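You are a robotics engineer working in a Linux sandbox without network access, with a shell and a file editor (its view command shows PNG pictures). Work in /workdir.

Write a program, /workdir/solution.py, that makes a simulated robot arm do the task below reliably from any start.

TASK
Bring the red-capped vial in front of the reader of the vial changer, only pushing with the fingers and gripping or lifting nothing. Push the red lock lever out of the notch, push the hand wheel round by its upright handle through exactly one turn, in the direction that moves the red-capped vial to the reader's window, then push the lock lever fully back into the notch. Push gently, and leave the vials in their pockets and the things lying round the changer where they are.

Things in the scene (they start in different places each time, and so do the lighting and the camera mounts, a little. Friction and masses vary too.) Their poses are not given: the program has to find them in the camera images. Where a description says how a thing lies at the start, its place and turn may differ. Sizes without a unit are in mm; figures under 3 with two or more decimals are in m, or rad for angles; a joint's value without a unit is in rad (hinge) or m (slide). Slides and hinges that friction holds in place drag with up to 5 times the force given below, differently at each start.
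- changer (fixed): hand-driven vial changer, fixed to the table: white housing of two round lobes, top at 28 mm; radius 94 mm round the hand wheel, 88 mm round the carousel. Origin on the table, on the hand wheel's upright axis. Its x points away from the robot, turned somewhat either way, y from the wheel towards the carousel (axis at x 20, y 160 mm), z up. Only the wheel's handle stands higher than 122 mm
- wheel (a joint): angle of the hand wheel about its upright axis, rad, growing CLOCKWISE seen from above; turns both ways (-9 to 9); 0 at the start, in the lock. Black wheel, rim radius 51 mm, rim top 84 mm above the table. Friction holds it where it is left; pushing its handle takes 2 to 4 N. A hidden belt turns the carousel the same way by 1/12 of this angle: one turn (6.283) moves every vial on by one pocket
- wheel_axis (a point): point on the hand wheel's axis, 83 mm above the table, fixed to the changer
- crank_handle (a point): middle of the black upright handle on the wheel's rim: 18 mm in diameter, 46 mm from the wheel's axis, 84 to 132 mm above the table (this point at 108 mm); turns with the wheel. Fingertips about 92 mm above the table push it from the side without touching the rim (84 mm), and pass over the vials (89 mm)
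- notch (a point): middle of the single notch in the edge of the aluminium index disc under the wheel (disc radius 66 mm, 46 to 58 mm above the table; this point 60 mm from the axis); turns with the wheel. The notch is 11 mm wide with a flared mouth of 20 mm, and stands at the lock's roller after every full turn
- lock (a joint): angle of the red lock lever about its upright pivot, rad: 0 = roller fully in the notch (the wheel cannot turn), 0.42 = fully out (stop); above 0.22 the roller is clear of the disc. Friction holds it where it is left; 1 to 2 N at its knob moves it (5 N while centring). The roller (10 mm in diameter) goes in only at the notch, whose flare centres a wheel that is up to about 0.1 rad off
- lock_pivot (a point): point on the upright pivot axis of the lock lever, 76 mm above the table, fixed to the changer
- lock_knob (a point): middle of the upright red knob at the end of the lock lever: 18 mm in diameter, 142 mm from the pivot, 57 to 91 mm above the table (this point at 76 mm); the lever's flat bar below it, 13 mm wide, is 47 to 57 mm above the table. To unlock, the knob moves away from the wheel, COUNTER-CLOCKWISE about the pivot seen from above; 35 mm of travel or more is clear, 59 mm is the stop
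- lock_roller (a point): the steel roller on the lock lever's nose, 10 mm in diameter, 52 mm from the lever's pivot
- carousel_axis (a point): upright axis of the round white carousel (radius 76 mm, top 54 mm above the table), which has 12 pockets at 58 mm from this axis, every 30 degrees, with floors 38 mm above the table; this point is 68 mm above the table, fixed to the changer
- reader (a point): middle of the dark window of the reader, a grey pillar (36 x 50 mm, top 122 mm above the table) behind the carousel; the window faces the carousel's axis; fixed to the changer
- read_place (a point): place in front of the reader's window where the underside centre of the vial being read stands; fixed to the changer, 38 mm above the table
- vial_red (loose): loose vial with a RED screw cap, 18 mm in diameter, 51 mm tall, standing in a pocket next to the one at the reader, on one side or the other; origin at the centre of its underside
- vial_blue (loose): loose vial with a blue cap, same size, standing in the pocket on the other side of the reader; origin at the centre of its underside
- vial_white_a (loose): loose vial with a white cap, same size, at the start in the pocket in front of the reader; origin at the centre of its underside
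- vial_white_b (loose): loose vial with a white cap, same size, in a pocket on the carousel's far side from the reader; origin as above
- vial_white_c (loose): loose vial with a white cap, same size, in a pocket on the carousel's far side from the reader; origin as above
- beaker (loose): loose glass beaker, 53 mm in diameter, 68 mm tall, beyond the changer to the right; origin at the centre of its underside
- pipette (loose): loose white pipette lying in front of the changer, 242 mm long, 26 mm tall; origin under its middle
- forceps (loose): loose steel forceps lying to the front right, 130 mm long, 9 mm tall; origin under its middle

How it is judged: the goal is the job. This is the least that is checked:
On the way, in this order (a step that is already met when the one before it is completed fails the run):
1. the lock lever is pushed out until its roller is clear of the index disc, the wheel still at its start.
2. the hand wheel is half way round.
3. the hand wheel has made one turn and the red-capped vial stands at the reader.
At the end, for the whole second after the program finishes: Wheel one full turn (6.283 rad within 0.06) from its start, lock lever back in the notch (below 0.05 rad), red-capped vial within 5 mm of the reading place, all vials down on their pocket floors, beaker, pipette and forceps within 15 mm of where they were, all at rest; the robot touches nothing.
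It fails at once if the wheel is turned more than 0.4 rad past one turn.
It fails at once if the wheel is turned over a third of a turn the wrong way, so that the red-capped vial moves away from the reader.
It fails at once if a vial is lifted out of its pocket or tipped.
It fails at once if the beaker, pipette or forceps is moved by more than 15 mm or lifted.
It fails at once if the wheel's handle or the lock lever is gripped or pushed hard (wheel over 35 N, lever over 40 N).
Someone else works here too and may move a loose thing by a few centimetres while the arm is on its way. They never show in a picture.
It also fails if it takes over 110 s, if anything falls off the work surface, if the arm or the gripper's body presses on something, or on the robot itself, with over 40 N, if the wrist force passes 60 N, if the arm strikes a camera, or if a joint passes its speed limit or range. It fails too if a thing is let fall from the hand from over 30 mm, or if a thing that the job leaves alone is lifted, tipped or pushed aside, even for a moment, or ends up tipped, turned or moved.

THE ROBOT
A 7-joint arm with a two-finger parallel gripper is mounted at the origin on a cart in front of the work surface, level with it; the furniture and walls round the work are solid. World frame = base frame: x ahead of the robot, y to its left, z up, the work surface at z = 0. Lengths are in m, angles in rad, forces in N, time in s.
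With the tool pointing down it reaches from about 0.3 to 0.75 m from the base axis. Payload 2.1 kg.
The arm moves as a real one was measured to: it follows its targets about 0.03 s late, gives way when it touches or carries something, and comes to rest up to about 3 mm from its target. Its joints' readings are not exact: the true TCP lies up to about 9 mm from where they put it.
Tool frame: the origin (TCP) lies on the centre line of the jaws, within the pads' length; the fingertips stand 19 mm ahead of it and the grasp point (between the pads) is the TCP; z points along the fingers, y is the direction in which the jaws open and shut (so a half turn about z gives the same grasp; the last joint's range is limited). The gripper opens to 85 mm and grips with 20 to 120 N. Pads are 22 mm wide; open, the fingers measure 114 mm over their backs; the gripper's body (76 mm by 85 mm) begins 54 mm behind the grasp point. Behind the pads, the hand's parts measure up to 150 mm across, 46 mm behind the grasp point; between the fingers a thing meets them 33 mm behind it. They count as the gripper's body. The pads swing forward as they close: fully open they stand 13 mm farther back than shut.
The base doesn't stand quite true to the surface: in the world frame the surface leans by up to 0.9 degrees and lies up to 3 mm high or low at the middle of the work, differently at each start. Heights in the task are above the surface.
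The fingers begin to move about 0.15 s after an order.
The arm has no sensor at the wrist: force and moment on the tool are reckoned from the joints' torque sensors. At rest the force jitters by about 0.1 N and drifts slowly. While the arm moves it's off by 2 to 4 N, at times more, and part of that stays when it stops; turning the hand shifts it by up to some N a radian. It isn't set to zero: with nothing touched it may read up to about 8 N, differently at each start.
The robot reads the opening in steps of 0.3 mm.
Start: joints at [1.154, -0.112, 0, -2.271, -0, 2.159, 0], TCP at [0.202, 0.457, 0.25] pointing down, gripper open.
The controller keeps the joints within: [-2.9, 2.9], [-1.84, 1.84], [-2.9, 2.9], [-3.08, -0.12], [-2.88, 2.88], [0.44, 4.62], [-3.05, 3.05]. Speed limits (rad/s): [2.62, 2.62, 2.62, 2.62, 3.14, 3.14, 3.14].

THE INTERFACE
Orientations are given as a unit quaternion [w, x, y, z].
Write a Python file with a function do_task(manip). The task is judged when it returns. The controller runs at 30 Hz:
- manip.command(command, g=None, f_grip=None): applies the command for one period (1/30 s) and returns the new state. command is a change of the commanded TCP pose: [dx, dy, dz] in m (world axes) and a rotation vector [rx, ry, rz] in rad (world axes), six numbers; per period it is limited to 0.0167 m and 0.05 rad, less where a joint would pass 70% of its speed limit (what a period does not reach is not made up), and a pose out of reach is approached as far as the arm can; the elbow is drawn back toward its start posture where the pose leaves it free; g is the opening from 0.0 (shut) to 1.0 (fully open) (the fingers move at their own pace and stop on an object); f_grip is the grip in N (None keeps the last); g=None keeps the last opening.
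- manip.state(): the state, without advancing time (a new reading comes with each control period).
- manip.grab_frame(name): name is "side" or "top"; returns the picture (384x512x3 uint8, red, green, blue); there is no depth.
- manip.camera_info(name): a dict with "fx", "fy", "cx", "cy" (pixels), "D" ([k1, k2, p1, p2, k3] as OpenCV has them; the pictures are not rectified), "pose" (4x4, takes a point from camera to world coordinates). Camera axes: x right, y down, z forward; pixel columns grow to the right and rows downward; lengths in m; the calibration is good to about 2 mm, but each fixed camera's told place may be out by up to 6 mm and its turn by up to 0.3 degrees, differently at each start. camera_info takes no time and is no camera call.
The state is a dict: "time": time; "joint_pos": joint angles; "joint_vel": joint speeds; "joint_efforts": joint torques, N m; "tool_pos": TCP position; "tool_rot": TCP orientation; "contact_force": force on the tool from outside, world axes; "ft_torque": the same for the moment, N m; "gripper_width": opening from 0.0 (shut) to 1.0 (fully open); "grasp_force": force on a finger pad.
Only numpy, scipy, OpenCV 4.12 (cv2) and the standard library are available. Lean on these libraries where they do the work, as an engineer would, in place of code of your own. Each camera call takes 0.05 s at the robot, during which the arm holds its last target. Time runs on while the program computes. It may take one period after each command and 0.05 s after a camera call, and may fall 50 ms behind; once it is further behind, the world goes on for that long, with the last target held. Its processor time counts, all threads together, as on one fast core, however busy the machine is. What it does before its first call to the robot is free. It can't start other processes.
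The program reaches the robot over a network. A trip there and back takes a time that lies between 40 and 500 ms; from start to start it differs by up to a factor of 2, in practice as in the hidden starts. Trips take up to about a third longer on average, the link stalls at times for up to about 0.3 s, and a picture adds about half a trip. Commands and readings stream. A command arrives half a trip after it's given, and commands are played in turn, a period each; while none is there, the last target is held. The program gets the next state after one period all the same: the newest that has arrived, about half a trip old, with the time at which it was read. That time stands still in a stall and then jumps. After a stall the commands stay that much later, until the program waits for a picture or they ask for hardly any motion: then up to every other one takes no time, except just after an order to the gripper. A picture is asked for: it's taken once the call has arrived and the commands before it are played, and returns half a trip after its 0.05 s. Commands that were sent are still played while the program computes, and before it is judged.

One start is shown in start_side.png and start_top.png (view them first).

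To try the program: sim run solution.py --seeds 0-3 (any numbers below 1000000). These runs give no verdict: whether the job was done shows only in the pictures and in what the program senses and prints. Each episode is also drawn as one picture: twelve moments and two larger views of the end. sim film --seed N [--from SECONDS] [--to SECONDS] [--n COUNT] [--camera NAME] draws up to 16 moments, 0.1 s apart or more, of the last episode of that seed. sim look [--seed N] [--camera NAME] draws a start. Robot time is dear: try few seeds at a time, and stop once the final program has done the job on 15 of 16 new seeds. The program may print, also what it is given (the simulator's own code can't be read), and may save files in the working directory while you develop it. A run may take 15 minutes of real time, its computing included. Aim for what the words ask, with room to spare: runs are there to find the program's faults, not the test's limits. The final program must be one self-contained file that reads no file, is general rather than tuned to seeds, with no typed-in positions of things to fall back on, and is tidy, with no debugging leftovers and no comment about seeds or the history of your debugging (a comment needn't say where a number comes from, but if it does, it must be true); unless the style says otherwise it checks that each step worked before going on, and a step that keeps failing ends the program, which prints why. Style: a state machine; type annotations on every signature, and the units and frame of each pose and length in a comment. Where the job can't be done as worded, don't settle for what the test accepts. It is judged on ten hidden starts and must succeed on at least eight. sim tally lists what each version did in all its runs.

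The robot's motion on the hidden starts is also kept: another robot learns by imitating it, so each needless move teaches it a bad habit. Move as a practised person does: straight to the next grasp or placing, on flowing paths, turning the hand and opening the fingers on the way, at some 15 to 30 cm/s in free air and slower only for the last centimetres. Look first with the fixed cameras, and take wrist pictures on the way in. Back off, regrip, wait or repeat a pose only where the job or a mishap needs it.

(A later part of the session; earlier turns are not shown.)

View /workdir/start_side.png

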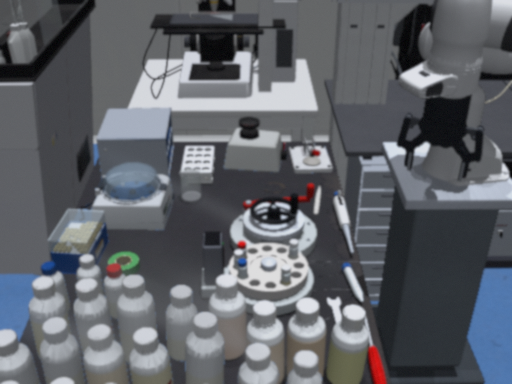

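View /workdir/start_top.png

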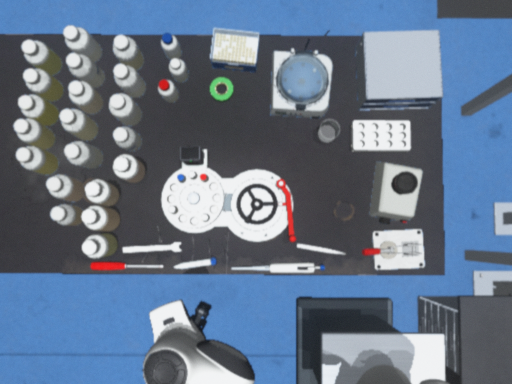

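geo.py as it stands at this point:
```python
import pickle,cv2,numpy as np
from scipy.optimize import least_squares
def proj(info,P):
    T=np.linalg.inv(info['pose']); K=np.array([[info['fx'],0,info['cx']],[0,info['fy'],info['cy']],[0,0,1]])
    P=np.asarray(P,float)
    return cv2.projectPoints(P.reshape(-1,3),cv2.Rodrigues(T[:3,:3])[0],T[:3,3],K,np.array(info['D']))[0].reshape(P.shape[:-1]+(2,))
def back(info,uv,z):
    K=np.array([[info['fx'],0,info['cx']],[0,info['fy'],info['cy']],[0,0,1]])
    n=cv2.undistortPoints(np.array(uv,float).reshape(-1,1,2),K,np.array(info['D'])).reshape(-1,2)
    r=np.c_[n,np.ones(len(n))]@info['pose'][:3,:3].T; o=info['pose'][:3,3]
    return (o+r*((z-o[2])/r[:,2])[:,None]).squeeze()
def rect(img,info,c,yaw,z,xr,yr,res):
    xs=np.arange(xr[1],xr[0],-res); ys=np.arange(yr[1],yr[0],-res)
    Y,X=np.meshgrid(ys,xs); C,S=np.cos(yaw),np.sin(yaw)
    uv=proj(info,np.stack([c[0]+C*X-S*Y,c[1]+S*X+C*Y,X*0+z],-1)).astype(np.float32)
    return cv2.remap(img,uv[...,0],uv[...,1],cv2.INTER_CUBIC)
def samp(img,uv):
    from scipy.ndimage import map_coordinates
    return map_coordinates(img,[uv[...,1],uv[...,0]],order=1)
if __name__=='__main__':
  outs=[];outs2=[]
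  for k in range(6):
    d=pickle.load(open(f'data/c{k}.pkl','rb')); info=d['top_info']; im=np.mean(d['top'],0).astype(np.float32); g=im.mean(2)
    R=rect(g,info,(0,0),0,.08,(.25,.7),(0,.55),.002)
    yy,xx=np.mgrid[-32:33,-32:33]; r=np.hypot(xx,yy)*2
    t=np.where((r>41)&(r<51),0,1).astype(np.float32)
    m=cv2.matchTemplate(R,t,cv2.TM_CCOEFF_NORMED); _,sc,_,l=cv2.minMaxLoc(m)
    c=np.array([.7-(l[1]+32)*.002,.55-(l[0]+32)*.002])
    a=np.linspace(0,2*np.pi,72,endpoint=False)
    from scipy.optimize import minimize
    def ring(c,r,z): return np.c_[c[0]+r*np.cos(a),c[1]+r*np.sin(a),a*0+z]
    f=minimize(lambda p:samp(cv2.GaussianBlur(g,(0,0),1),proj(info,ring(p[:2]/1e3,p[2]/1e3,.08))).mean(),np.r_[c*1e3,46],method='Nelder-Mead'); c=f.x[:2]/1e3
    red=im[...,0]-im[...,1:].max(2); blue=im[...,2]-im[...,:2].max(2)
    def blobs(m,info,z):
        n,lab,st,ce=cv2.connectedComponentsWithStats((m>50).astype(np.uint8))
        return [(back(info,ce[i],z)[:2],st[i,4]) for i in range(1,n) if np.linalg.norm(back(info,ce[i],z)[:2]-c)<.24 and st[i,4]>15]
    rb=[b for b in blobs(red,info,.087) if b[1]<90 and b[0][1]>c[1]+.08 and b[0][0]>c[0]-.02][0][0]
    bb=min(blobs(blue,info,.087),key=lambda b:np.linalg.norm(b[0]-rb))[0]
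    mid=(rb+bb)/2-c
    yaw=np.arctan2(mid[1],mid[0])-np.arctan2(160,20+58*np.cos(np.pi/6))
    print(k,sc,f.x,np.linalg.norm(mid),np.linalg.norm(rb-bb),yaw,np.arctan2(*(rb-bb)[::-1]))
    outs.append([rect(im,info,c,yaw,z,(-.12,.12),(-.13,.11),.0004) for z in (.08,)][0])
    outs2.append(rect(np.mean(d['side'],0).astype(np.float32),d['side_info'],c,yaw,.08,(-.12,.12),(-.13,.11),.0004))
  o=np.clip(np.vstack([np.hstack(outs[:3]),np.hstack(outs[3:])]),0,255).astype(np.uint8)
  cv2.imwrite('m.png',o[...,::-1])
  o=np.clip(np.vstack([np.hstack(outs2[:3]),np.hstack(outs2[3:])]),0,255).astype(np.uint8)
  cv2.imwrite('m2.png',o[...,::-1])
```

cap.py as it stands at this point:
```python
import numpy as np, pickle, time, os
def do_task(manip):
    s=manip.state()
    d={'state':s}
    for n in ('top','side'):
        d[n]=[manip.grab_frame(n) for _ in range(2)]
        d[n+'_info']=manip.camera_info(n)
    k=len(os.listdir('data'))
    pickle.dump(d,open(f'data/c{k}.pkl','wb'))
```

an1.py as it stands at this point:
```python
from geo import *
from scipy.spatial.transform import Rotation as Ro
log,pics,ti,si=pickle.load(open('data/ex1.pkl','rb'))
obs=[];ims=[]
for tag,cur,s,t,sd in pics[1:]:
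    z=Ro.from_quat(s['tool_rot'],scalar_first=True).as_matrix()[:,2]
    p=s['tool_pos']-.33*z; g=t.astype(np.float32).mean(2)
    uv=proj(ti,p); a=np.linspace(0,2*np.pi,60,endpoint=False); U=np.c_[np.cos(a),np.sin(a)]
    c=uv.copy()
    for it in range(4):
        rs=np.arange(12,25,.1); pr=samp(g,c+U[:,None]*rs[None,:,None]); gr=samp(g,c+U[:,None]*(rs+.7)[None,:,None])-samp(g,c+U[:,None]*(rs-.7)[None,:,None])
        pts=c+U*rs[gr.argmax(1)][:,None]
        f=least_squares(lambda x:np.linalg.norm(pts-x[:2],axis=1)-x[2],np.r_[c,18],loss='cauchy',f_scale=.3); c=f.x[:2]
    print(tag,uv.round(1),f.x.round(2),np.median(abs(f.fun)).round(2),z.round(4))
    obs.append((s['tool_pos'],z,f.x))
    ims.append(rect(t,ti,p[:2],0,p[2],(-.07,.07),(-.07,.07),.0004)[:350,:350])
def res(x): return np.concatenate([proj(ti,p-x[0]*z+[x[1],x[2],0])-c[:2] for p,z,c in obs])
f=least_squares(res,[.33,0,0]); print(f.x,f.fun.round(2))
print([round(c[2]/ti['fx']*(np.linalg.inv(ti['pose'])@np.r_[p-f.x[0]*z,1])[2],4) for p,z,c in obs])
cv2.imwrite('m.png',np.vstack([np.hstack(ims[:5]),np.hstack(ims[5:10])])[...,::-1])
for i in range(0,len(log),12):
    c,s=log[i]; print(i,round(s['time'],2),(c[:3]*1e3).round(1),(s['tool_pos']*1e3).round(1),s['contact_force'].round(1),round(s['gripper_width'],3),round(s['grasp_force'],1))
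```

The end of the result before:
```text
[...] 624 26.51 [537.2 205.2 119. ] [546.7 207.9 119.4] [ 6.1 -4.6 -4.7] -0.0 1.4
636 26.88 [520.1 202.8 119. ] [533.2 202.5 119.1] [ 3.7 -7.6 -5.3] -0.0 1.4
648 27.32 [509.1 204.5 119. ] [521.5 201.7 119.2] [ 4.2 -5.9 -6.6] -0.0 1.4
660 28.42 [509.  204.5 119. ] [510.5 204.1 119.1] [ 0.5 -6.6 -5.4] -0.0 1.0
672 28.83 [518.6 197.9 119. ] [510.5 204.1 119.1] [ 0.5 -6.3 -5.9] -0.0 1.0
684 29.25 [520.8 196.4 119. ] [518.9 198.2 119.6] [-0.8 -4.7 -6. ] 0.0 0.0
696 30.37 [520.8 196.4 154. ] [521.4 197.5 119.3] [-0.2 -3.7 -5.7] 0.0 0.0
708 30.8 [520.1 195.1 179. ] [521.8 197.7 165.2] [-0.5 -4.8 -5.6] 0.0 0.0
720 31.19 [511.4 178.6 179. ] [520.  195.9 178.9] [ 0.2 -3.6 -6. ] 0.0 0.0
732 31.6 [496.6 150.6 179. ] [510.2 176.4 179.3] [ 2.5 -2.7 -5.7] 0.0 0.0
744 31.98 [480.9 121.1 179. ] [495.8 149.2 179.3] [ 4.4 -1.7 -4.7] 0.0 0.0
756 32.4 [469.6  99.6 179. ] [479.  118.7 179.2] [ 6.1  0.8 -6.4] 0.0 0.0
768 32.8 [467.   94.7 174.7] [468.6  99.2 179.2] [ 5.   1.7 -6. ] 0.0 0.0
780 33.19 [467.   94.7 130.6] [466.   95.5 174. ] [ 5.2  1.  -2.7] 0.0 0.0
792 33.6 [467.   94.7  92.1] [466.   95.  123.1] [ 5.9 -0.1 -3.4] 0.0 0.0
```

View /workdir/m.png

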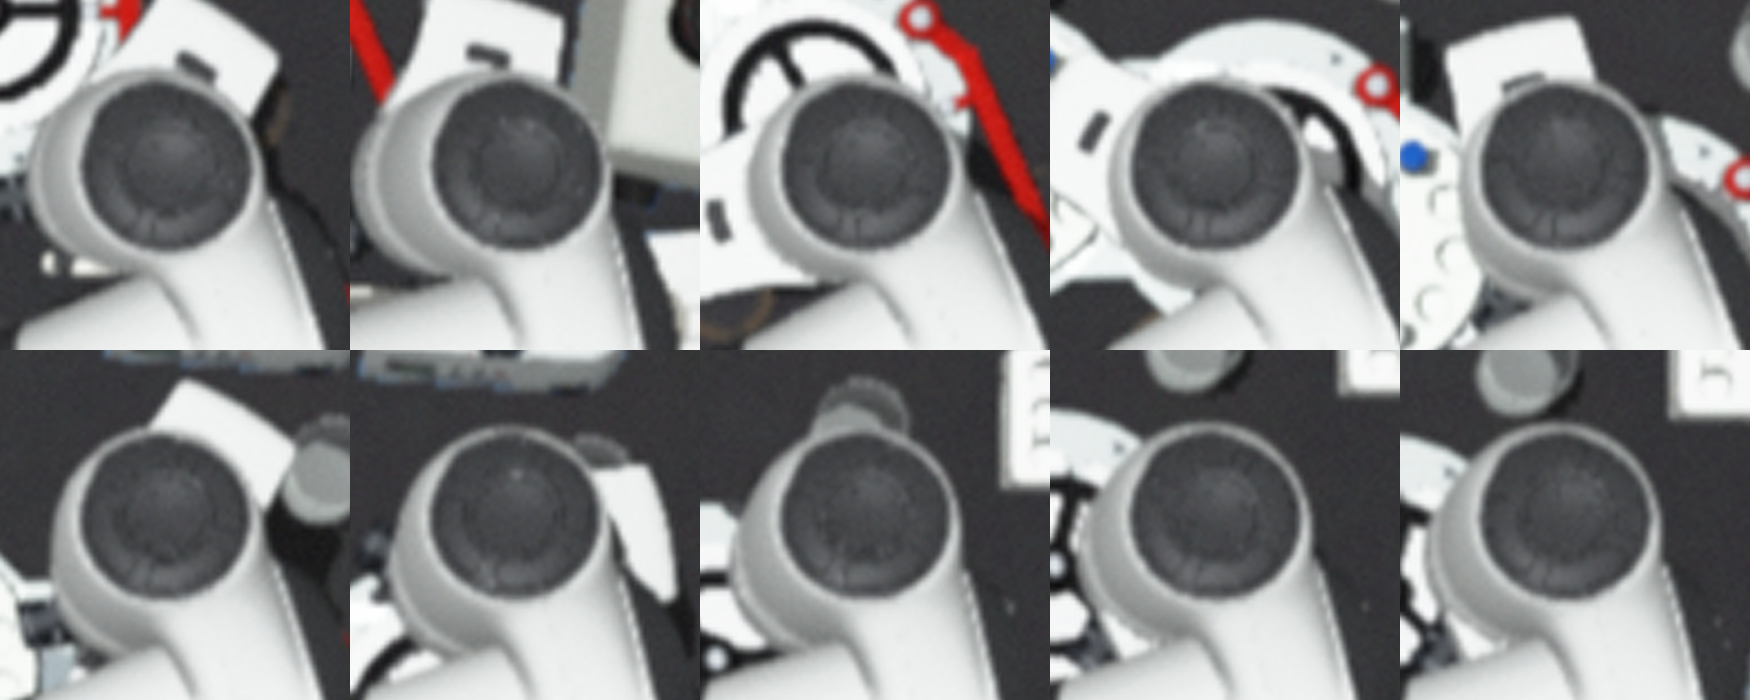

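```bash
cd /workdir; cat > solution.py <<'E'
"""Index the vial changer by one pocket, pushing only with the shut fingers.

The top camera finds the changer, and also the dark cap on the robot's wrist, which ties the
camera's picture of the world to the arm's own readings. The hand then pushes the lock lever
out, takes the wheel's handle once round and pushes the lever back, looking after each push.

Lengths are in m, angles in rad, counter-clockwise from above. Frames:
  world    the base frame as the top camera sees it; all planning is done in it
  robot    the base frame as the arm's readings give it (world minus Arm.shift)
  changer  origin on the table under the wheel's axis, y towards the carousel, z up
  tool     origin at the TCP, z along the fingers, y along the jaws' travel
A pose is [x, y, z, yaw, lean_x, lean_y]: the TCP's place (m), the heading of the tool's x axis
(rad, not wrapped) and the hand's lean from upright as a level rotation vector (rad).
"""
from __future__ import annotations

from collections import Counter
from dataclasses import dataclass
from enum import Enum, auto
from typing import Any, Callable

import cv2
import numpy as np
from scipy.ndimage import convolve1d, map_coordinates
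from scipy.optimize import least_squares, minimize
from scipy.signal.windows import hann
from scipy.spatial.transform import Rotation

Array = np.ndarray
Leg = tuple[Array, float]  # pose to go to (world), speed on the way there (m/s)

# The changer: places and heights in m, bearings in rad, all in the changer frame.
RIM_RADII, RIM_Z = (0.040, 0.051), 0.080
HUB_RADII = (0.006, 0.014)
SPOKE_RADII, SPOKE_Z = (0.020, 0.036), 0.076
HANDLE_ORBIT, HANDLE_BEARING = 0.046, np.radians(150)  # bearing with the wheel in the lock
PEG_RADIUS = 0.009  # of the wheel's handle and of the lever's knob
PIVOT = np.array([0.052, -0.060])
KNOB_ORBIT, KNOB_BEARING = 0.142, np.radians(190.5)  # about the pivot, lever in the notch
BAR_ENDS, BAR_Z = np.array([[0.005, -0.081], [-0.075, -0.085]]), 0.056  # lever in the notch
CAROUSEL = np.array([0.020, 0.160])  # the reader lies in +x from here
POCKET_ORBIT, POCKET_PITCH, VIAL_CAP_Z = 0.058, np.pi / 6, 0.087
BELT_RATIO = 12

# The robot: lengths in m in the tool frame.
FINGER_HALF = np.array([0.011, 0.0065])  # half section of the shut fingertips, along x and y
TIP_AHEAD = 0.019
WRIST_CAP_BEHIND, WRIST_CAP_RADIUS = 0.332, 0.034
YAW_REACH = 2.85  # rad the hand may turn either way from the arm's own bearing
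RATE = 30  # Hz

# TCP heights in m, world frame.
Z_KNOB = 0.070 + TIP_AHEAD
Z_HANDLE = 0.105 + TIP_AHEAD
Z_OVER_KNOB = 0.112 + TIP_AHEAD
Z_OVER_HANDLE = 0.155 + TIP_AHEAD

V_FREE, V_DOWN, V_PUSH, V_TRIM = 0.25, 0.12, 0.06, 0.03  # m/s
YAW_SPEED = 1.3  # rad/s
BLEND_TIME = 0.4  # s over which changes of velocity are spread
GAP = 0.012  # m between fingers and peg before and after a push
VIEW_LEAN = 0.17  # rad the hand leans outward at the end of the turn, to uncover the spokes
FORCE_LIMIT = 30.0  # N

# Lever angles (0 in the notch) and wheel angles, rad.
LEVER_OUT, LEVER_CLEAR = 0.35, 0.26
LEVER_IN, LEVER_SEATED = -0.025, 0.02  # aimed past the seat, since the arm gives way
STOP_SHORT = 0.10  # the turn stops this short of its goal, and the rest is measured
WHEEL_SHORT_OK, WHEEL_PAST_OK = 0.035, 0.06
TRIM_RANGE = 0.6  # further behind than this, the fingers have lost the handle
MAX_TRIES = 4
TIME_LIMIT = 95.0  # s


class StepFailed(Exception):
    """A step did not have its effect; the text says why."""


def unit(angle: Array | float) -> Array:
    """Level unit vectors (..., 2) with the given bearings."""
    return np.stack([np.cos(angle), np.sin(angle)], axis=-1)


def turned(xy: Array, angle: Array | float) -> Array:
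    """Level vectors (..., 2) turned counter-clockwise by angle."""
    return xy[..., :1] * unit(angle) + xy[..., 1:] * unit(angle + np.pi / 2)


def bearing(xy: Array) -> Array:
    return np.arctan2(xy[..., 1], xy[..., 0])


def peak(x: Array, score: Array) -> float:
    """The x in the middle of the score's highest hump."""
    weight = np.maximum(score - (0.7 * score.max() + 0.3 * np.median(score)), 0) + 1e-12
    return float(np.average(x, weights=weight))


# ---------------------------------------------------------------- seeing

class View:
    """One picture of the top camera, read at world places xy (..., 2) and heights z, in m."""

    def __init__(self, picture: Array, info: dict[str, Any]) -> None:
        self.matrix = np.array([[info["fx"], 0, info["cx"]], [0, info["fy"], info["cy"]], [0, 0, 1]])
        self.distortion = np.asarray(info["D"], float)
        self.from_world = np.linalg.inv(info["pose"])[:3]
        r, g, b = cv2.split(picture.astype(np.float32))
        self.grey = (r + g + b) / 3
        self.log_grey = np.log(self.grey + 10)  # tells black parts from mere shadows
        self.red = np.maximum(r - np.maximum(g, b), 0) / (r + 40)
        self.blue = np.maximum(b - np.maximum(r, g), 0) / (b + 40)

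    def sample(self, channel: Array, xy: Array, z: float) -> Array:
        points = np.insert(xy.reshape(-1, 2), 2, z, axis=1)
        pixels = cv2.projectPoints(points, cv2.Rodrigues(self.from_world[:, :3])[0],
                                   self.from_world[:, 3], self.matrix, self.distortion)[0]
        return map_coordinates(channel, pixels[:, 0, ::-1].T, order=1).reshape(xy.shape[:-1])

    def find(self, channel: Array, template: Array, step: float, around: Array, reach: float,
             z: float) -> tuple[Array, float]:
        """World xy and correlation of a square template's best match at height z.

        The template has step m to the cell; it is sought within reach m of the world xy around.
        """
        size = round(2 * reach / step) + len(template)
        corner = around - step * (size - 1) / 2
        cell_to_world = np.array([[step, 0, corner[0]], [0, step, corner[1]], [0, 0, z], [0, 0, 1]])
        maps = cv2.initUndistortRectifyMap(self.matrix, self.distortion,
                                           np.linalg.inv(self.from_world @ cell_to_world),
                                           np.eye(3), (size, size), cv2.CV_32FC1)
        plan = cv2.remap(channel, *maps, cv2.INTER_LINEAR, borderMode=cv2.BORDER_REPLICATE)
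        scores = cv2.matchTemplate(plan, template.astype(np.float32), cv2.TM_CCOEFF_NORMED)
        _, best, _, cell = cv2.minMaxLoc(scores)
        return corner + step * (np.array(cell) + (len(template) - 1) / 2), best


def square_grid(half: float, step: float) -> Array:
    """Level offsets (n, n, 2) in m, up to half either way."""
    ticks = step * np.arange(-round(half / step), round(half / step) + 1)
    return np.stack(np.meshgrid(ticks, ticks), axis=-1)


def find_wheel_axis(view: View) -> Array:
    """World xy of the wheel's axis, from its black rim and hub on the bright disc."""
    step = 0.002
    radius = np.linalg.norm(square_grid(0.062, step), axis=-1)
    black = sum((radius > inner) & (radius < outer) for inner, outer in (RIM_RADII, HUB_RADII))
    below_camera = np.linalg.solve(view.from_world[:, :3], -view.from_world[:, 3])[:2]
    rough, match = view.find(view.log_grey, 1 - black, step, below_camera, 0.35, RIM_Z)
    if match < 0.5:
        raise StepFailed("the hand wheel is not in the picture")
    rim = np.linspace(*RIM_RADII, 5)[:, None, None] * unit(np.linspace(0, 2 * np.pi, 60, False))
    simplex = rough + step * np.array([[0, 0], [1, 0], [0, 1]])
    return minimize(lambda xy: view.sample(view.log_grey, xy + rim, RIM_Z).mean(), rough,
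                    method="Nelder-Mead", options={"initial_simplex": simplex, "xatol": 5e-5}).x


def find_vial_cap(view: View, colour: Array, near: Array) -> Array:
    """World xy of the coloured vial cap that stands within 10 mm of the world xy near."""
    patch = near + square_grid(0.02, 0.001)
    strength = view.sample(colour, patch, VIAL_CAP_Z)
    if strength.max() < 0.2:
        raise StepFailed("a coloured vial cap is not in the picture")
    weight = np.maximum(strength - 0.4 * strength.max(), 0)
    return np.average(patch.reshape(-1, 2), axis=0, weights=weight.ravel())


def find_wrist_cap(view: View, expected: Array) -> Array:
    """World xy of the dark round cap on the wrist, given where the arm reckons it (xyz, m)."""
    step, z = 0.001, expected[2]
    radius = np.linalg.norm(square_grid(WRIST_CAP_RADIUS + 0.005, step), axis=-1)
    template = np.where(radius > WRIST_CAP_RADIUS + 0.005, 0.5, radius > WRIST_CAP_RADIUS)
    rough, _ = view.find(view.grey, template, step, expected[:2], 0.025, z)
    rays = unit(np.linspace(0, 2 * np.pi, 48, False))
    radii = WRIST_CAP_RADIUS + np.linspace(-0.007, 0.007, 57)
    profiles = view.sample(view.grey, rough + rays[:, None] * radii[:, None], z)
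    rise = profiles[:, 8:] - profiles[:, :-8]
    edge = rough + rays * radii[4:-4][rise.argmax(axis=1), None]
    fit = least_squares(lambda c: np.linalg.norm(edge - c[:2], axis=1) - c[2],
                        np.append(rough, WRIST_CAP_RADIUS), loss="cauchy", f_scale=0.0006)
    if np.median(np.abs(fit.fun)) > 0.0012 or abs(fit.x[2] - WRIST_CAP_RADIUS) > 0.003:
        raise StepFailed("the wrist's cap is not in the picture")
    return fit.x[:2]


@dataclass
class Changer:
    """Where the changer stands, and how its moving parts are read from a picture."""

    axis: Array  # world xy of the wheel's axis, m
    yaw: float  # world bearing of the changer's x axis, rad
    goal: float  # wheel angle that brings the red vial to the reader, rad counter-clockwise
    lever_zero: float = 0.0  # readings of the locked changer, rad
    wheel_zero: float = 0.0

    @classmethod
    def locate(cls, view: View) -> Changer:
        """Find the locked changer by its wheel, its lever and the two coloured caps."""
        axis = find_wheel_axis(view)
        pockets = CAROUSEL + POCKET_ORBIT * unit(np.array([POCKET_PITCH, -POCKET_PITCH]))
        yaws = np.arange(-np.pi / 2, np.pi / 2, 0.02)[:, None]
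        bar = view.sample(view.red, axis + turned(np.linspace(*BAR_ENDS, 8), yaws), BAR_Z)
        caps = view.sample(view.red + view.blue, axis + turned(pockets, yaws), VIAL_CAP_Z)
        best = np.argmax(bar.mean(axis=1) * caps.min(axis=1))
        places = axis + turned(pockets, yaws[best])
        red_side = int(np.argmax(view.sample(view.red, places, VIAL_CAP_Z)))
        between = (find_vial_cap(view, view.red, places[red_side])
                   + find_vial_cap(view, view.blue, places[1 - red_side])) / 2
        changer = cls(axis, float(bearing(between - axis) - bearing(pockets.mean(axis=0))),
                      2 * np.pi if red_side else -2 * np.pi)
        changer.lever_zero = changer.read_lever(view)
        changer.wheel_zero = changer.read_wheel(view)
        if abs(changer.lever_zero) > 0.06 or abs(changer.wheel_zero) > 0.1:
            raise StepFailed("lever and wheel do not look like those of a locked changer")
        return changer

    def to_world(self, xy: Array) -> Array:
        return self.axis + turned(xy, self.yaw)

    def read_lever(self, view: View) -> float:
        """The lever's angle, from as much of its red bar as is in sight."""
        angles = np.arange(-0.15, 0.56, 0.005)
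        bar = np.linspace(*BAR_ENDS, 20) - PIVOT
        places = self.to_world(PIVOT + turned(bar, angles[:, None]))
        redness = view.sample(view.red, places, BAR_Z).mean(axis=1)
        if redness.max() < 0.08:
            raise StepFailed("the lock lever is not in the picture")
        return peak(angles, redness) - self.lever_zero

    def read_wheel(self, view: View) -> float:
        """The wheel's angle from its start: roughly by the red vial, finely by the spokes."""
        bearings = np.arange(-2 * POCKET_PITCH, 2 * POCKET_PITCH, 0.02)
        orbit = self.to_world(CAROUSEL + POCKET_ORBIT * unit(bearings))
        cap = find_vial_cap(view, view.red, orbit[np.argmax(view.sample(view.red, orbit, VIAL_CAP_Z))])
        rough = self.goal + BELT_RATIO * (bearing(cap - self.to_world(CAROUSEL)) - self.yaw)

        # The spoke that carries the handle is left out: the handle and the fingers hide it.
        angles = rough + np.arange(-0.8, 0.8, 0.01)
        spokes = HANDLE_BEARING + angles[:, None, None] + np.array([[-2], [2]]) * np.pi / 3
        line = np.linspace([SPOKE_RADII[0], 0], [SPOKE_RADII[1], 0], 7)
        left, middle, right = (
            view.sample(view.log_grey, self.to_world(turned(line + [0, side], spokes)), SPOKE_Z)
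            for side in (0.008, 0, -0.008))
        in_sight = np.maximum(np.minimum(left, right) - middle, 0)
        if in_sight.mean(axis=(1, 2)).max() < 0.2:
            raise StepFailed("the wheel's spokes are not in the picture")
        return peak(angles, in_sight.mean(axis=(1, 2))) - self.wheel_zero

    def knob(self, angles: Array) -> tuple[Array, Array]:
        """World xy of the knob at the lever angles, and its world bearings from the pivot."""
        bearings = self.yaw + KNOB_BEARING + angles
        return self.to_world(PIVOT) + KNOB_ORBIT * unit(bearings), bearings

    def handle(self, angles: Array | float) -> tuple[Array, Array]:
        """World xy of the handle at the wheel angles, and its world bearings from the axis."""
        bearings = self.yaw + HANDLE_BEARING + angles
        return self.axis + HANDLE_ORBIT * unit(bearings), bearings


# ---------------------------------------------------------------- moving

def orientation(poses: Array) -> Rotation:
    """Tool-to-base rotations of the poses (n, 6)."""
    down = Rotation.from_euler("xz", np.insert(poses[:, 3:4], 0, np.pi, axis=1))
    return Rotation.from_rotvec(np.insert(poses[:, 4:], 2, 0, axis=1)) * down


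def at_height(pose: Array, z: float) -> Array:
    return np.concatenate([pose[:2], [z], pose[3:]])


@dataclass
class Stroke:
    """A push with the narrow side of the shut fingers on an upright peg that goes round an axis."""

    poses: Array  # (n, 6) hand touching the peg along its way, world frame
    headings: Array  # (n,) world bearings in which the peg moves, rad

    @classmethod
    def plan(cls, pegs: Array, bearings: Array, z: float, near_yaw: float) -> Stroke:
        """Plan for a peg at the world xy pegs and bearings from its axis, with the TCP at height z.

        The hand turns with the peg, so that the fingers need not slide on it. Where the last
        joint's range ends, the hand stops turning and the peg rolls round the fingers' corner.
        """
        headings = bearings + np.sign(bearings[-1] - bearings[0]) * np.pi / 2
        square_on = headings + np.pi * np.arange(-5, 6)[:, None]
        within = np.clip(square_on, bearing(pegs) - YAW_REACH, bearing(pegs) + YAW_REACH)
        cost = 10 * np.abs(within - square_on).max(axis=1) + np.abs(within[:, 0] - near_yaw)
        yaws = within[np.argmin(cost)]
        touch = turned(FINGER_HALF * np.tanh(3 * unit(headings - yaws)), yaws)
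        poses = np.zeros((len(pegs), 6))
        poses[:, :2] = pegs - PEG_RADIUS * unit(headings) - touch
        poses[:, 2], poses[:, 3] = z, yaws
        return cls(poses, headings)

    def behind(self, index: int, gap: float = GAP) -> Array:
        """The pose (world) gap m short of the peg at that point of the stroke."""
        return self.poses[index] - np.pad(gap * unit(self.headings[index]), (0, 4))

    def legs(self, speed: float) -> list[Leg]:
        return [(pose, speed) for pose in self.poses]


class Arm:
    """Streams smooth paths to the robot and takes pictures."""

    def __init__(self, manip: Any) -> None:
        self.manip = manip
        state = manip.state()
        tool_x = Rotation.from_quat(state["tool_rot"], scalar_first=True).apply([1, 0, 0])
        self.target = np.array([*state["tool_pos"], bearing(tool_x), 0, 0])  # pose, robot frame
        self.shift = np.zeros(6)  # pose in the world frame minus pose in the robot frame
        self.idle_force = np.array(state["contact_force"])  # N

    @property
    def pose(self) -> Array:
        """The commanded pose, world frame."""
        return self.target + self.shift

    def look(self) -> View:
        return View(self.manip.grab_frame("top"), self.manip.camera_info("top"))

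    def calibrate(self, view: View) -> None:
        """Set the shift from where the picture just taken shows the wrist."""
        state = self.manip.state()
        rotation = Rotation.from_quat(state["tool_rot"], scalar_first=True)
        cap = state["tool_pos"] + rotation.apply([0, 0, -WRIST_CAP_BEHIND])
        self.shift[:2] = find_wrist_cap(view, cap) - cap[:2]

    def move(self, legs: list[Leg], guarded: bool = True) -> None:
        """Go through the legs in one motion with rounded corners, fingers shut."""
        poses = np.array([self.target] + [pose - self.shift for pose, _ in legs])
        steps = np.diff(poses, axis=0)
        times = np.cumsum(np.maximum(np.linalg.norm(steps[:, :3], axis=1) / [v for _, v in legs],
                                     np.linalg.norm(steps[:, 3:], axis=1) / YAW_SPEED))
        ticks = np.arange(-BLEND_TIME / 2, times[-1] + BLEND_TIME / 2 + 1 / RATE, 1 / RATE)
        path = np.column_stack([np.interp(ticks, [0, *times], column) for column in poses.T])
        window = hann(round(BLEND_TIME * RATE) + 1)
        path = convolve1d(path, window / window.sum(), axis=0, mode="nearest")
        rotations = orientation(path)
        for pose, turn in zip(path[1:], (rotations[1:] * rotations[:-1].inv()).as_rotvec()):
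            state = self.manip.command([*(pose[:3] - self.target[:3]), *turn], g=0.0, f_grip=20.0)
            self.target = pose
            if guarded and np.linalg.norm(state["contact_force"] - self.idle_force) > FORCE_LIMIT:
                eased = np.concatenate([state["tool_pos"], pose[3:]]) + self.shift
                self.move([(eased, V_FREE)], guarded=False)
                raise StepFailed("the fingers met too much resistance")


# ---------------------------------------------------------------- the job

class Step(Enum):
    SURVEY = auto()
    REACH = auto()
    UNLOCK = auto()
    TURN = auto()
    TRIM = auto()
    LOCK = auto()
    SEAT = auto()
    STAND_BACK = auto()
    LEAVE = auto()
    DONE = auto()


class Job:
    """The state machine: each step acts, checks its effect and names the next step."""

    changer: Changer

    def __init__(self, manip: Any) -> None:
        self.arm = Arm(manip)
        self.lever = 0.0  # lever angle last seen, rad
        self.wheel = 0.0  # wheel angle last seen, rad
        self.aim = 0.0  # angle of lever or wheel to which the last stroke was commanded, rad
        self.sense = 1.0  # +1 while the wheel is pushed counter-clockwise, else -1
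        self.stroke: Stroke | None = None  # the stroke at whose end the fingers stand

    def run(self) -> None:
        actions: dict[Step, Callable[[], Step]] = {
            Step.SURVEY: self.survey, Step.REACH: self.reach, Step.UNLOCK: self.unlock,
            Step.TURN: self.turn, Step.TRIM: self.trim, Step.LOCK: self.lock,
            Step.SEAT: self.seat, Step.STAND_BACK: self.stand_back, Step.LEAVE: self.leave}
        step, tries, why = Step.SURVEY, Counter(), "it does not reach its goal"
        while step is not Step.DONE:
            tries[step] += 1
            late = self.arm.manip.state()["time"] > TIME_LIMIT and step is not Step.LEAVE
            if late or tries[step] > MAX_TRIES:
                print(f"giving up at {step.name}: {'out of time' if late else why}")
                self.leave()
                return
            try:
                step = actions[step]()
            except StepFailed as failure:
                why = str(failure)
                print(f"{step.name} failed: {why}")
                step = step if step in (Step.SURVEY, Step.REACH) else Step.STAND_BACK
        print(f"done: wheel turned {self.wheel:.3f} rad, lever at {self.lever:.3f} rad")

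    # Paths

    def lever_stroke(self, start: float, end: float, near_yaw: float) -> Stroke:
        return Stroke.plan(*self.changer.knob(np.linspace(start, end, 8)), Z_KNOB, near_yaw)

    def wheel_stroke(self, start: float, end: float) -> Stroke:
        """The stroke between two wheel angles; the hand leans outward as it nears the goal."""
        angles = np.linspace(start, end, 2 + int(abs(end - start) / 0.05))
        pegs, bearings = self.changer.handle(angles)
        stroke = Stroke.plan(pegs, bearings, Z_HANDLE, self.arm.pose[3])
        lean = np.interp(np.abs(self.changer.goal - angles), [0.3, 1.8], [VIEW_LEAN, 0])
        stroke.poses[:, 4:] = lean[:, None] * unit(bearings + np.pi / 2)
        return stroke

    def unlock_stroke(self) -> Stroke:
        """The unlocking stroke, with the hand the way round in which the turn will begin."""
        turn = self.wheel_stroke(self.wheel, self.changer.goal)
        return self.lever_stroke(self.lever, LEVER_OUT, turn.poses[0, 3])

    def release(self) -> list[Leg]:
        """Off the peg that was pushed last, and up to clear the knob and the rim."""
        stroke, self.stroke = self.stroke, None
        if stroke is None:
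            return [(at_height(self.arm.pose, max(self.arm.pose[2], Z_OVER_KNOB)), V_DOWN)]
        rise = Z_OVER_KNOB - stroke.poses[-1, 2]
        return [(stroke.behind(-1), V_DOWN),
                (at_height(stroke.behind(-1, GAP + rise / 3), Z_OVER_KNOB), V_FREE)]

    def route(self, end: Array) -> list[Leg]:
        """To above the pose end (world), going over the wheel's handle if it is in the way."""
        legs = self.release()
        start = legs[-1][0]
        line = np.linspace(start, at_height(end, Z_OVER_KNOB), 50)
        distance = np.linalg.norm(line[:, :2] - self.changer.handle(self.wheel)[0], axis=1)
        blocked = np.flatnonzero(distance < PEG_RADIUS + np.linalg.norm(FINGER_HALF) + GAP / 2)
        if blocked.size:
            legs += [(at_height(line[i], Z_OVER_HANDLE), V_FREE)
                     for i in (max(blocked[0] - 4, 0), min(blocked[-1] + 10, len(line) - 1))]
        return legs + [(line[-1], V_FREE)]

    def push(self, stroke: Stroke, aim: float) -> View:
        """Go to the stroke's start, make it, and look."""
        start = stroke.behind(0)
        self.arm.move(self.route(start) + [(start, V_DOWN)] + stroke.legs(V_PUSH))
        self.stroke, self.aim = stroke, aim
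        return self.arm.look()

    def push_on(self, stroke: Stroke, aim: float) -> View:
        """Carry the last stroke on a little, and look."""
        self.arm.move(stroke.legs(V_TRIM))
        self.stroke, self.aim = stroke, aim
        return self.arm.look()

    # Checks

    def after_turning(self, view: View) -> Step:
        self.wheel = self.changer.read_wheel(view)
        left = self.sense * (self.changer.goal - self.wheel)
        if left < -WHEEL_PAST_OK:
            return Step.TURN
        if left < WHEEL_SHORT_OK:
            return Step.LOCK
        if self.sense * (self.aim - self.wheel) > TRIM_RANGE:
            raise StepFailed("the handle did not come along")
        return Step.TRIM

    def after_locking(self, view: View) -> Step:
        self.lever = self.changer.read_lever(view)
        self.wheel = self.changer.read_wheel(view)
        if abs(self.changer.goal - self.wheel) > 2 * WHEEL_PAST_OK:
            raise StepFailed("the red vial is not at the reader")
        if self.lever < LEVER_SEATED:
            return Step.LEAVE
        if self.lever - self.aim > 0.12:
            raise StepFailed("the roller does not go into the notch")
        return Step.SEAT

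    # Steps

    def survey(self) -> Step:
        self.changer = Changer.locate(self.arm.look())
        return Step.REACH

    def reach(self) -> Step:
        """Go above the place beside the knob and see there where the hand really is."""
        self.arm.move([(at_height(self.unlock_stroke().behind(0), Z_OVER_KNOB), V_FREE)])
        self.arm.calibrate(self.arm.look())
        return Step.UNLOCK

    def unlock(self) -> Step:
        self.lever = self.changer.read_lever(self.push(self.unlock_stroke(), LEVER_OUT))
        if self.lever < LEVER_CLEAR:
            raise StepFailed("the lever did not come clear of the disc")
        return Step.TURN

    def turn(self) -> Step:
        left = self.changer.goal - self.wheel
        self.sense = np.sign(left)
        aim = self.changer.goal - self.sense * min(STOP_SHORT, 0.9 * abs(left))
        return self.after_turning(self.push(self.wheel_stroke(self.wheel, aim), aim))

    def trim(self) -> Step:
        """Push the handle on by the angle that the picture shows to be missing."""
        aim = self.aim + self.changer.goal - self.wheel
        return self.after_turning(self.push_on(self.wheel_stroke(self.aim, aim), aim))

    def lock(self) -> Step:
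        stroke = self.lever_stroke(self.lever, LEVER_IN, self.arm.pose[3])
        return self.after_locking(self.push(stroke, LEVER_IN))

    def seat(self) -> Step:
        """Push the lever on by the angle that the picture shows to be missing."""
        aim = self.aim - self.lever
        stroke = self.lever_stroke(self.aim, aim, self.arm.pose[3])
        return self.after_locking(self.push_on(stroke, aim))

    def stand_back(self) -> Step:
        """After a mishap: uncover the changer, read it afresh and take up the job from there."""
        legs = self.release()
        above = at_height(legs[-1][0], Z_OVER_HANDLE)
        aside = np.array([*self.changer.knob(np.array(LEVER_OUT))[0], Z_OVER_HANDLE, 0, 0, 0])
        aside[3] = np.clip(above[3], bearing(aside) - YAW_REACH, bearing(aside) + YAW_REACH)
        self.arm.move(legs + [(above, V_FREE), (aside, V_FREE)], guarded=False)
        view = self.arm.look()
        self.arm.calibrate(view)
        self.lever, self.wheel = self.changer.read_lever(view), self.changer.read_wheel(view)
        if abs(self.changer.goal - self.wheel) < WHEEL_PAST_OK:
            return Step.LEAVE if self.lever < LEVER_SEATED else Step.LOCK
        return Step.UNLOCK if self.lever < LEVER_CLEAR else Step.TURN

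    def leave(self) -> Step:
        self.arm.move(self.release(), guarded=False)
        return Step.DONE


def do_task(manip: Any) -> None:
    Job(manip).run()
E
cat > t1.py <<'E'
import pickle,time,numpy as np,cv2
import solution as S
from scipy.spatial.transform import Rotation as Ro
def rep(tag,img,info):
    t=time.time(); v=S.View(img,info)
    of=v.find; sc=[]
    def f(*a): r=of(*a); sc.append(r[1]); return r
    v.find=f
    try:
        c=S.Changer.locate(v); dt=time.time()-t
        p=c.to_world(S.PIVOT)+S.square_grid(.014,.0005); w=(1-v.sample(v.red,p,.074)/.5).clip(0)*(np.linalg.norm(p-c.to_world(S.PIVOT),axis=-1)<.009)
        pv=S.turned(np.average(p.reshape(-1,2),0,w.ravel())-c.axis,-c.yaw)
        p=c.knob(np.array(0.))[0]+S.square_grid(.014,.0005); w=(v.sample(v.red,p,.085)-.3).clip(0)
        kn=S.turned(np.average(p.reshape(-1,2),0,w.ravel())-c.axis,-c.yaw)
        print(tag,c.axis.round(4),'yaw %.3f goal %.1f lz %.3f wz %.3f match %.2f t %.3f'%(c.yaw,c.goal,c.lever_zero,c.wheel_zero,sc[0],dt),(pv*1e3).round(1),(kn*1e3).round(1)); return c
    except S.StepFailed as e: print(tag,'FAIL',e,sc)
for k in range(6):
    d=pickle.load(open(f'data/c{k}.pkl','rb')); rep(k,d['top'][0],d['top_info'])
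for i in range(2,18): rep(f'look{i}',cv2.imread(f'pics/look_{i}.png')[...,::-1],d['top_info'])
log,pics,ti,si=pickle.load(open('data/ex1.pkl','rb'))
c=rep('ex',pics[0][3],ti)
for tag,cur,s,t,sd in pics[1:]:
    v=S.View(t,ti); o=[]
    cap=s['tool_pos']+Ro.from_quat(s['tool_rot'],scalar_first=True).apply([0,0,-.332])
    for f in (lambda:c.read_lever(v),lambda:c.read_wheel(v),lambda:(S.find_wrist_cap(v,cap)-cap[:2])*1e3):
        try:o.append(np.round(f(),3))
        except S.StepFailed as e:o.append('x')
    print(tag,o)
E
python3 t1.py
```

```text
0 [0.5226 0.2508] yaw 0.025 goal -6.3 lz -0.011 wz -0.013 match 0.77 t 0.038 [ 50.7 -59.9] [-85.7 -82.5]
1 [0.5404 0.2496] yaw 0.238 goal 6.3 lz 0.018 wz -0.006 match 0.75 t 0.019 [ 52.3 -61.4] [-83.2 -86.3]
2 [0.5016 0.2675] yaw 0.146 goal -6.3 lz -0.001 wz 0.003 match 0.77 t 0.019 [ 51.7 -60.6] [-84.4 -84. ]
3 [0.489  0.2881] yaw -0.373 goal 6.3 lz -0.001 wz 0.008 match 0.80 t 0.017 [ 51.3 -60.5] [-84.6 -84.7]
4 [0.5578 0.2298] yaw -0.002 goal 6.3 lz -0.029 wz -0.005 match 0.75 t 0.019 [ 50.2 -58.7] [-85.  -80.9]
5 [0.5388 0.2726] yaw -0.097 goal -6.3 lz -0.001 wz 0.012 match 0.79 t 0.017 [ 51.3 -60.7] [-84.4 -85.4]
look2 [0.4689 0.3537] yaw -0.368 goal -6.3 lz 0.004 wz 0.013 match 0.79 t 0.018 [ 52.  -61.4] [-83.7 -87. ]
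look3 [0.4572 0.2347] yaw 0.030 goal -6.3 lz 0.007 wz 0.019 match 0.76 t 0.018 [ 52.4 -61.1] [-84.9 -84.9]
look4 [0.4846 0.2928] yaw -0.678 goal -6.3 lz 0.003 wz 0.008 match 0.78 t 0.017 [ 52.1 -60.9] [-82.3 -86.1]
look5 [0.5773 0.305 ] yaw 0.215 goal 6.3 lz 0.021 wz 0.003 match 0.77 t 0.017 [ 52.5 -61.8] [-85.3 -86.1]
look6 [0.5012 0.1931] yaw -0.123 goal 6.3 lz 0.031 wz -0.006 match 0.77 t 0.017 [ 51.3 -62.3] [-87.5 -87.4]
look7 [0.5575 0.305 ] yaw 0.018 goal -6.3 lz 0.027 wz 0.002 match 0.78 t 0.015 [ 52.4 -62.1] [-85.3 -87.2]
look8 [0.5337 0.2913] yaw 0.194 goal 6.3 lz 0.011 wz -0.001 match 0.78 t 0.015 [ 52.5 -61.5] [-83.5 -85.5]
look9 [0.5329 0.2953] yaw 0.020 goal -6.3 lz 0.018 wz 0.009 match 0.78 t 0.016 [ 54.  -61.8] [-84.9 -87. ]
look10 [0.5274 0.2466] yaw -0.212 goal -6.3 lz -0.007 wz -0.006 match 0.78 t 0.015 [ 50.8 -60.4] [-84.3 -82.9]
look11 [0.5053 0.3556] yaw -0.245 goal -6.3 lz -0.002 wz 0.013 match 0.80 t 0.015 [ 52.1 -61.1] [-84.3 -85.8]
look12 [0.5335 0.2483] yaw 0.168 goal 6.3 lz 0.006 wz -0.003 match 0.70 t 0.016 [ 51.3 -60.8] [-85.8 -86.1]
look13 [0.4621 0.263 ] yaw -0.420 goal 6.3 lz 0.019 wz 0.016 match 0.76 t 0.015 [ 53.3 -61.6] [-82.1 -87.5]
look14 [0.4971 0.2072] yaw 0.123 goal 6.3 lz -0.008 wz -0.008 match 0.78 t 0.015 [ 50.5 -60.3] [-84.6 -82.7]
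look15 [0.5277 0.3045] yaw -0.404 goal -6.3 lz 0.001 wz -0.002 match 0.71 t 0.015 [ 51.  -61.4] [-85.1 -85.6]
look16 [0.4584 0.3303] yaw -0.126 goal 6.3 lz 0.017 wz 0.012 match 0.78 t 0.016 [ 53.4 -61.7] [-84.7 -86.9]
look17 [0.545 0.236] yaw 0.123 goal 6.3 lz -0.017 wz 0.004 match 0.69 t 0.017 [ 50.1 -59.9] [-85.1 -82.6]
ex [0.5219 0.2508] yaw 0.021 goal -6.3 lz -0.009 wz -0.002 match 0.77 t 0.014 [ 51.3 -59.8] [-85. -83.]
pre [np.float64(-0.047), np.float64(-0.0), array([3.002, 4.069])]
out [np.float64(0.313), np.float64(-0.001), array([3.839, 3.745])]
w0 [np.float64(0.332), np.float64(-0.006), array([3.29 , 4.191])]
w1 [np.float64(0.328), 'x', array([3.273, 4.607])]
w2 [np.float64(0.327), 'x', array([2.567, 4.556])]
w3 [np.float64(0.345), 'x', array([2.744, 4.475])]
w4 ['x', 'x', array([2.657, 4.628])]
w5 ['x', np.float64(-4.095), array([2.989, 4.425])]
w6 ['x', np.float64(-4.98), array([3.414, 4.386])]
rel ['x', np.float64(-4.979), array([3.075, 4.669])]
lk [np.float64(0.329), np.float64(-4.979), array([4.03 , 3.379])]
```

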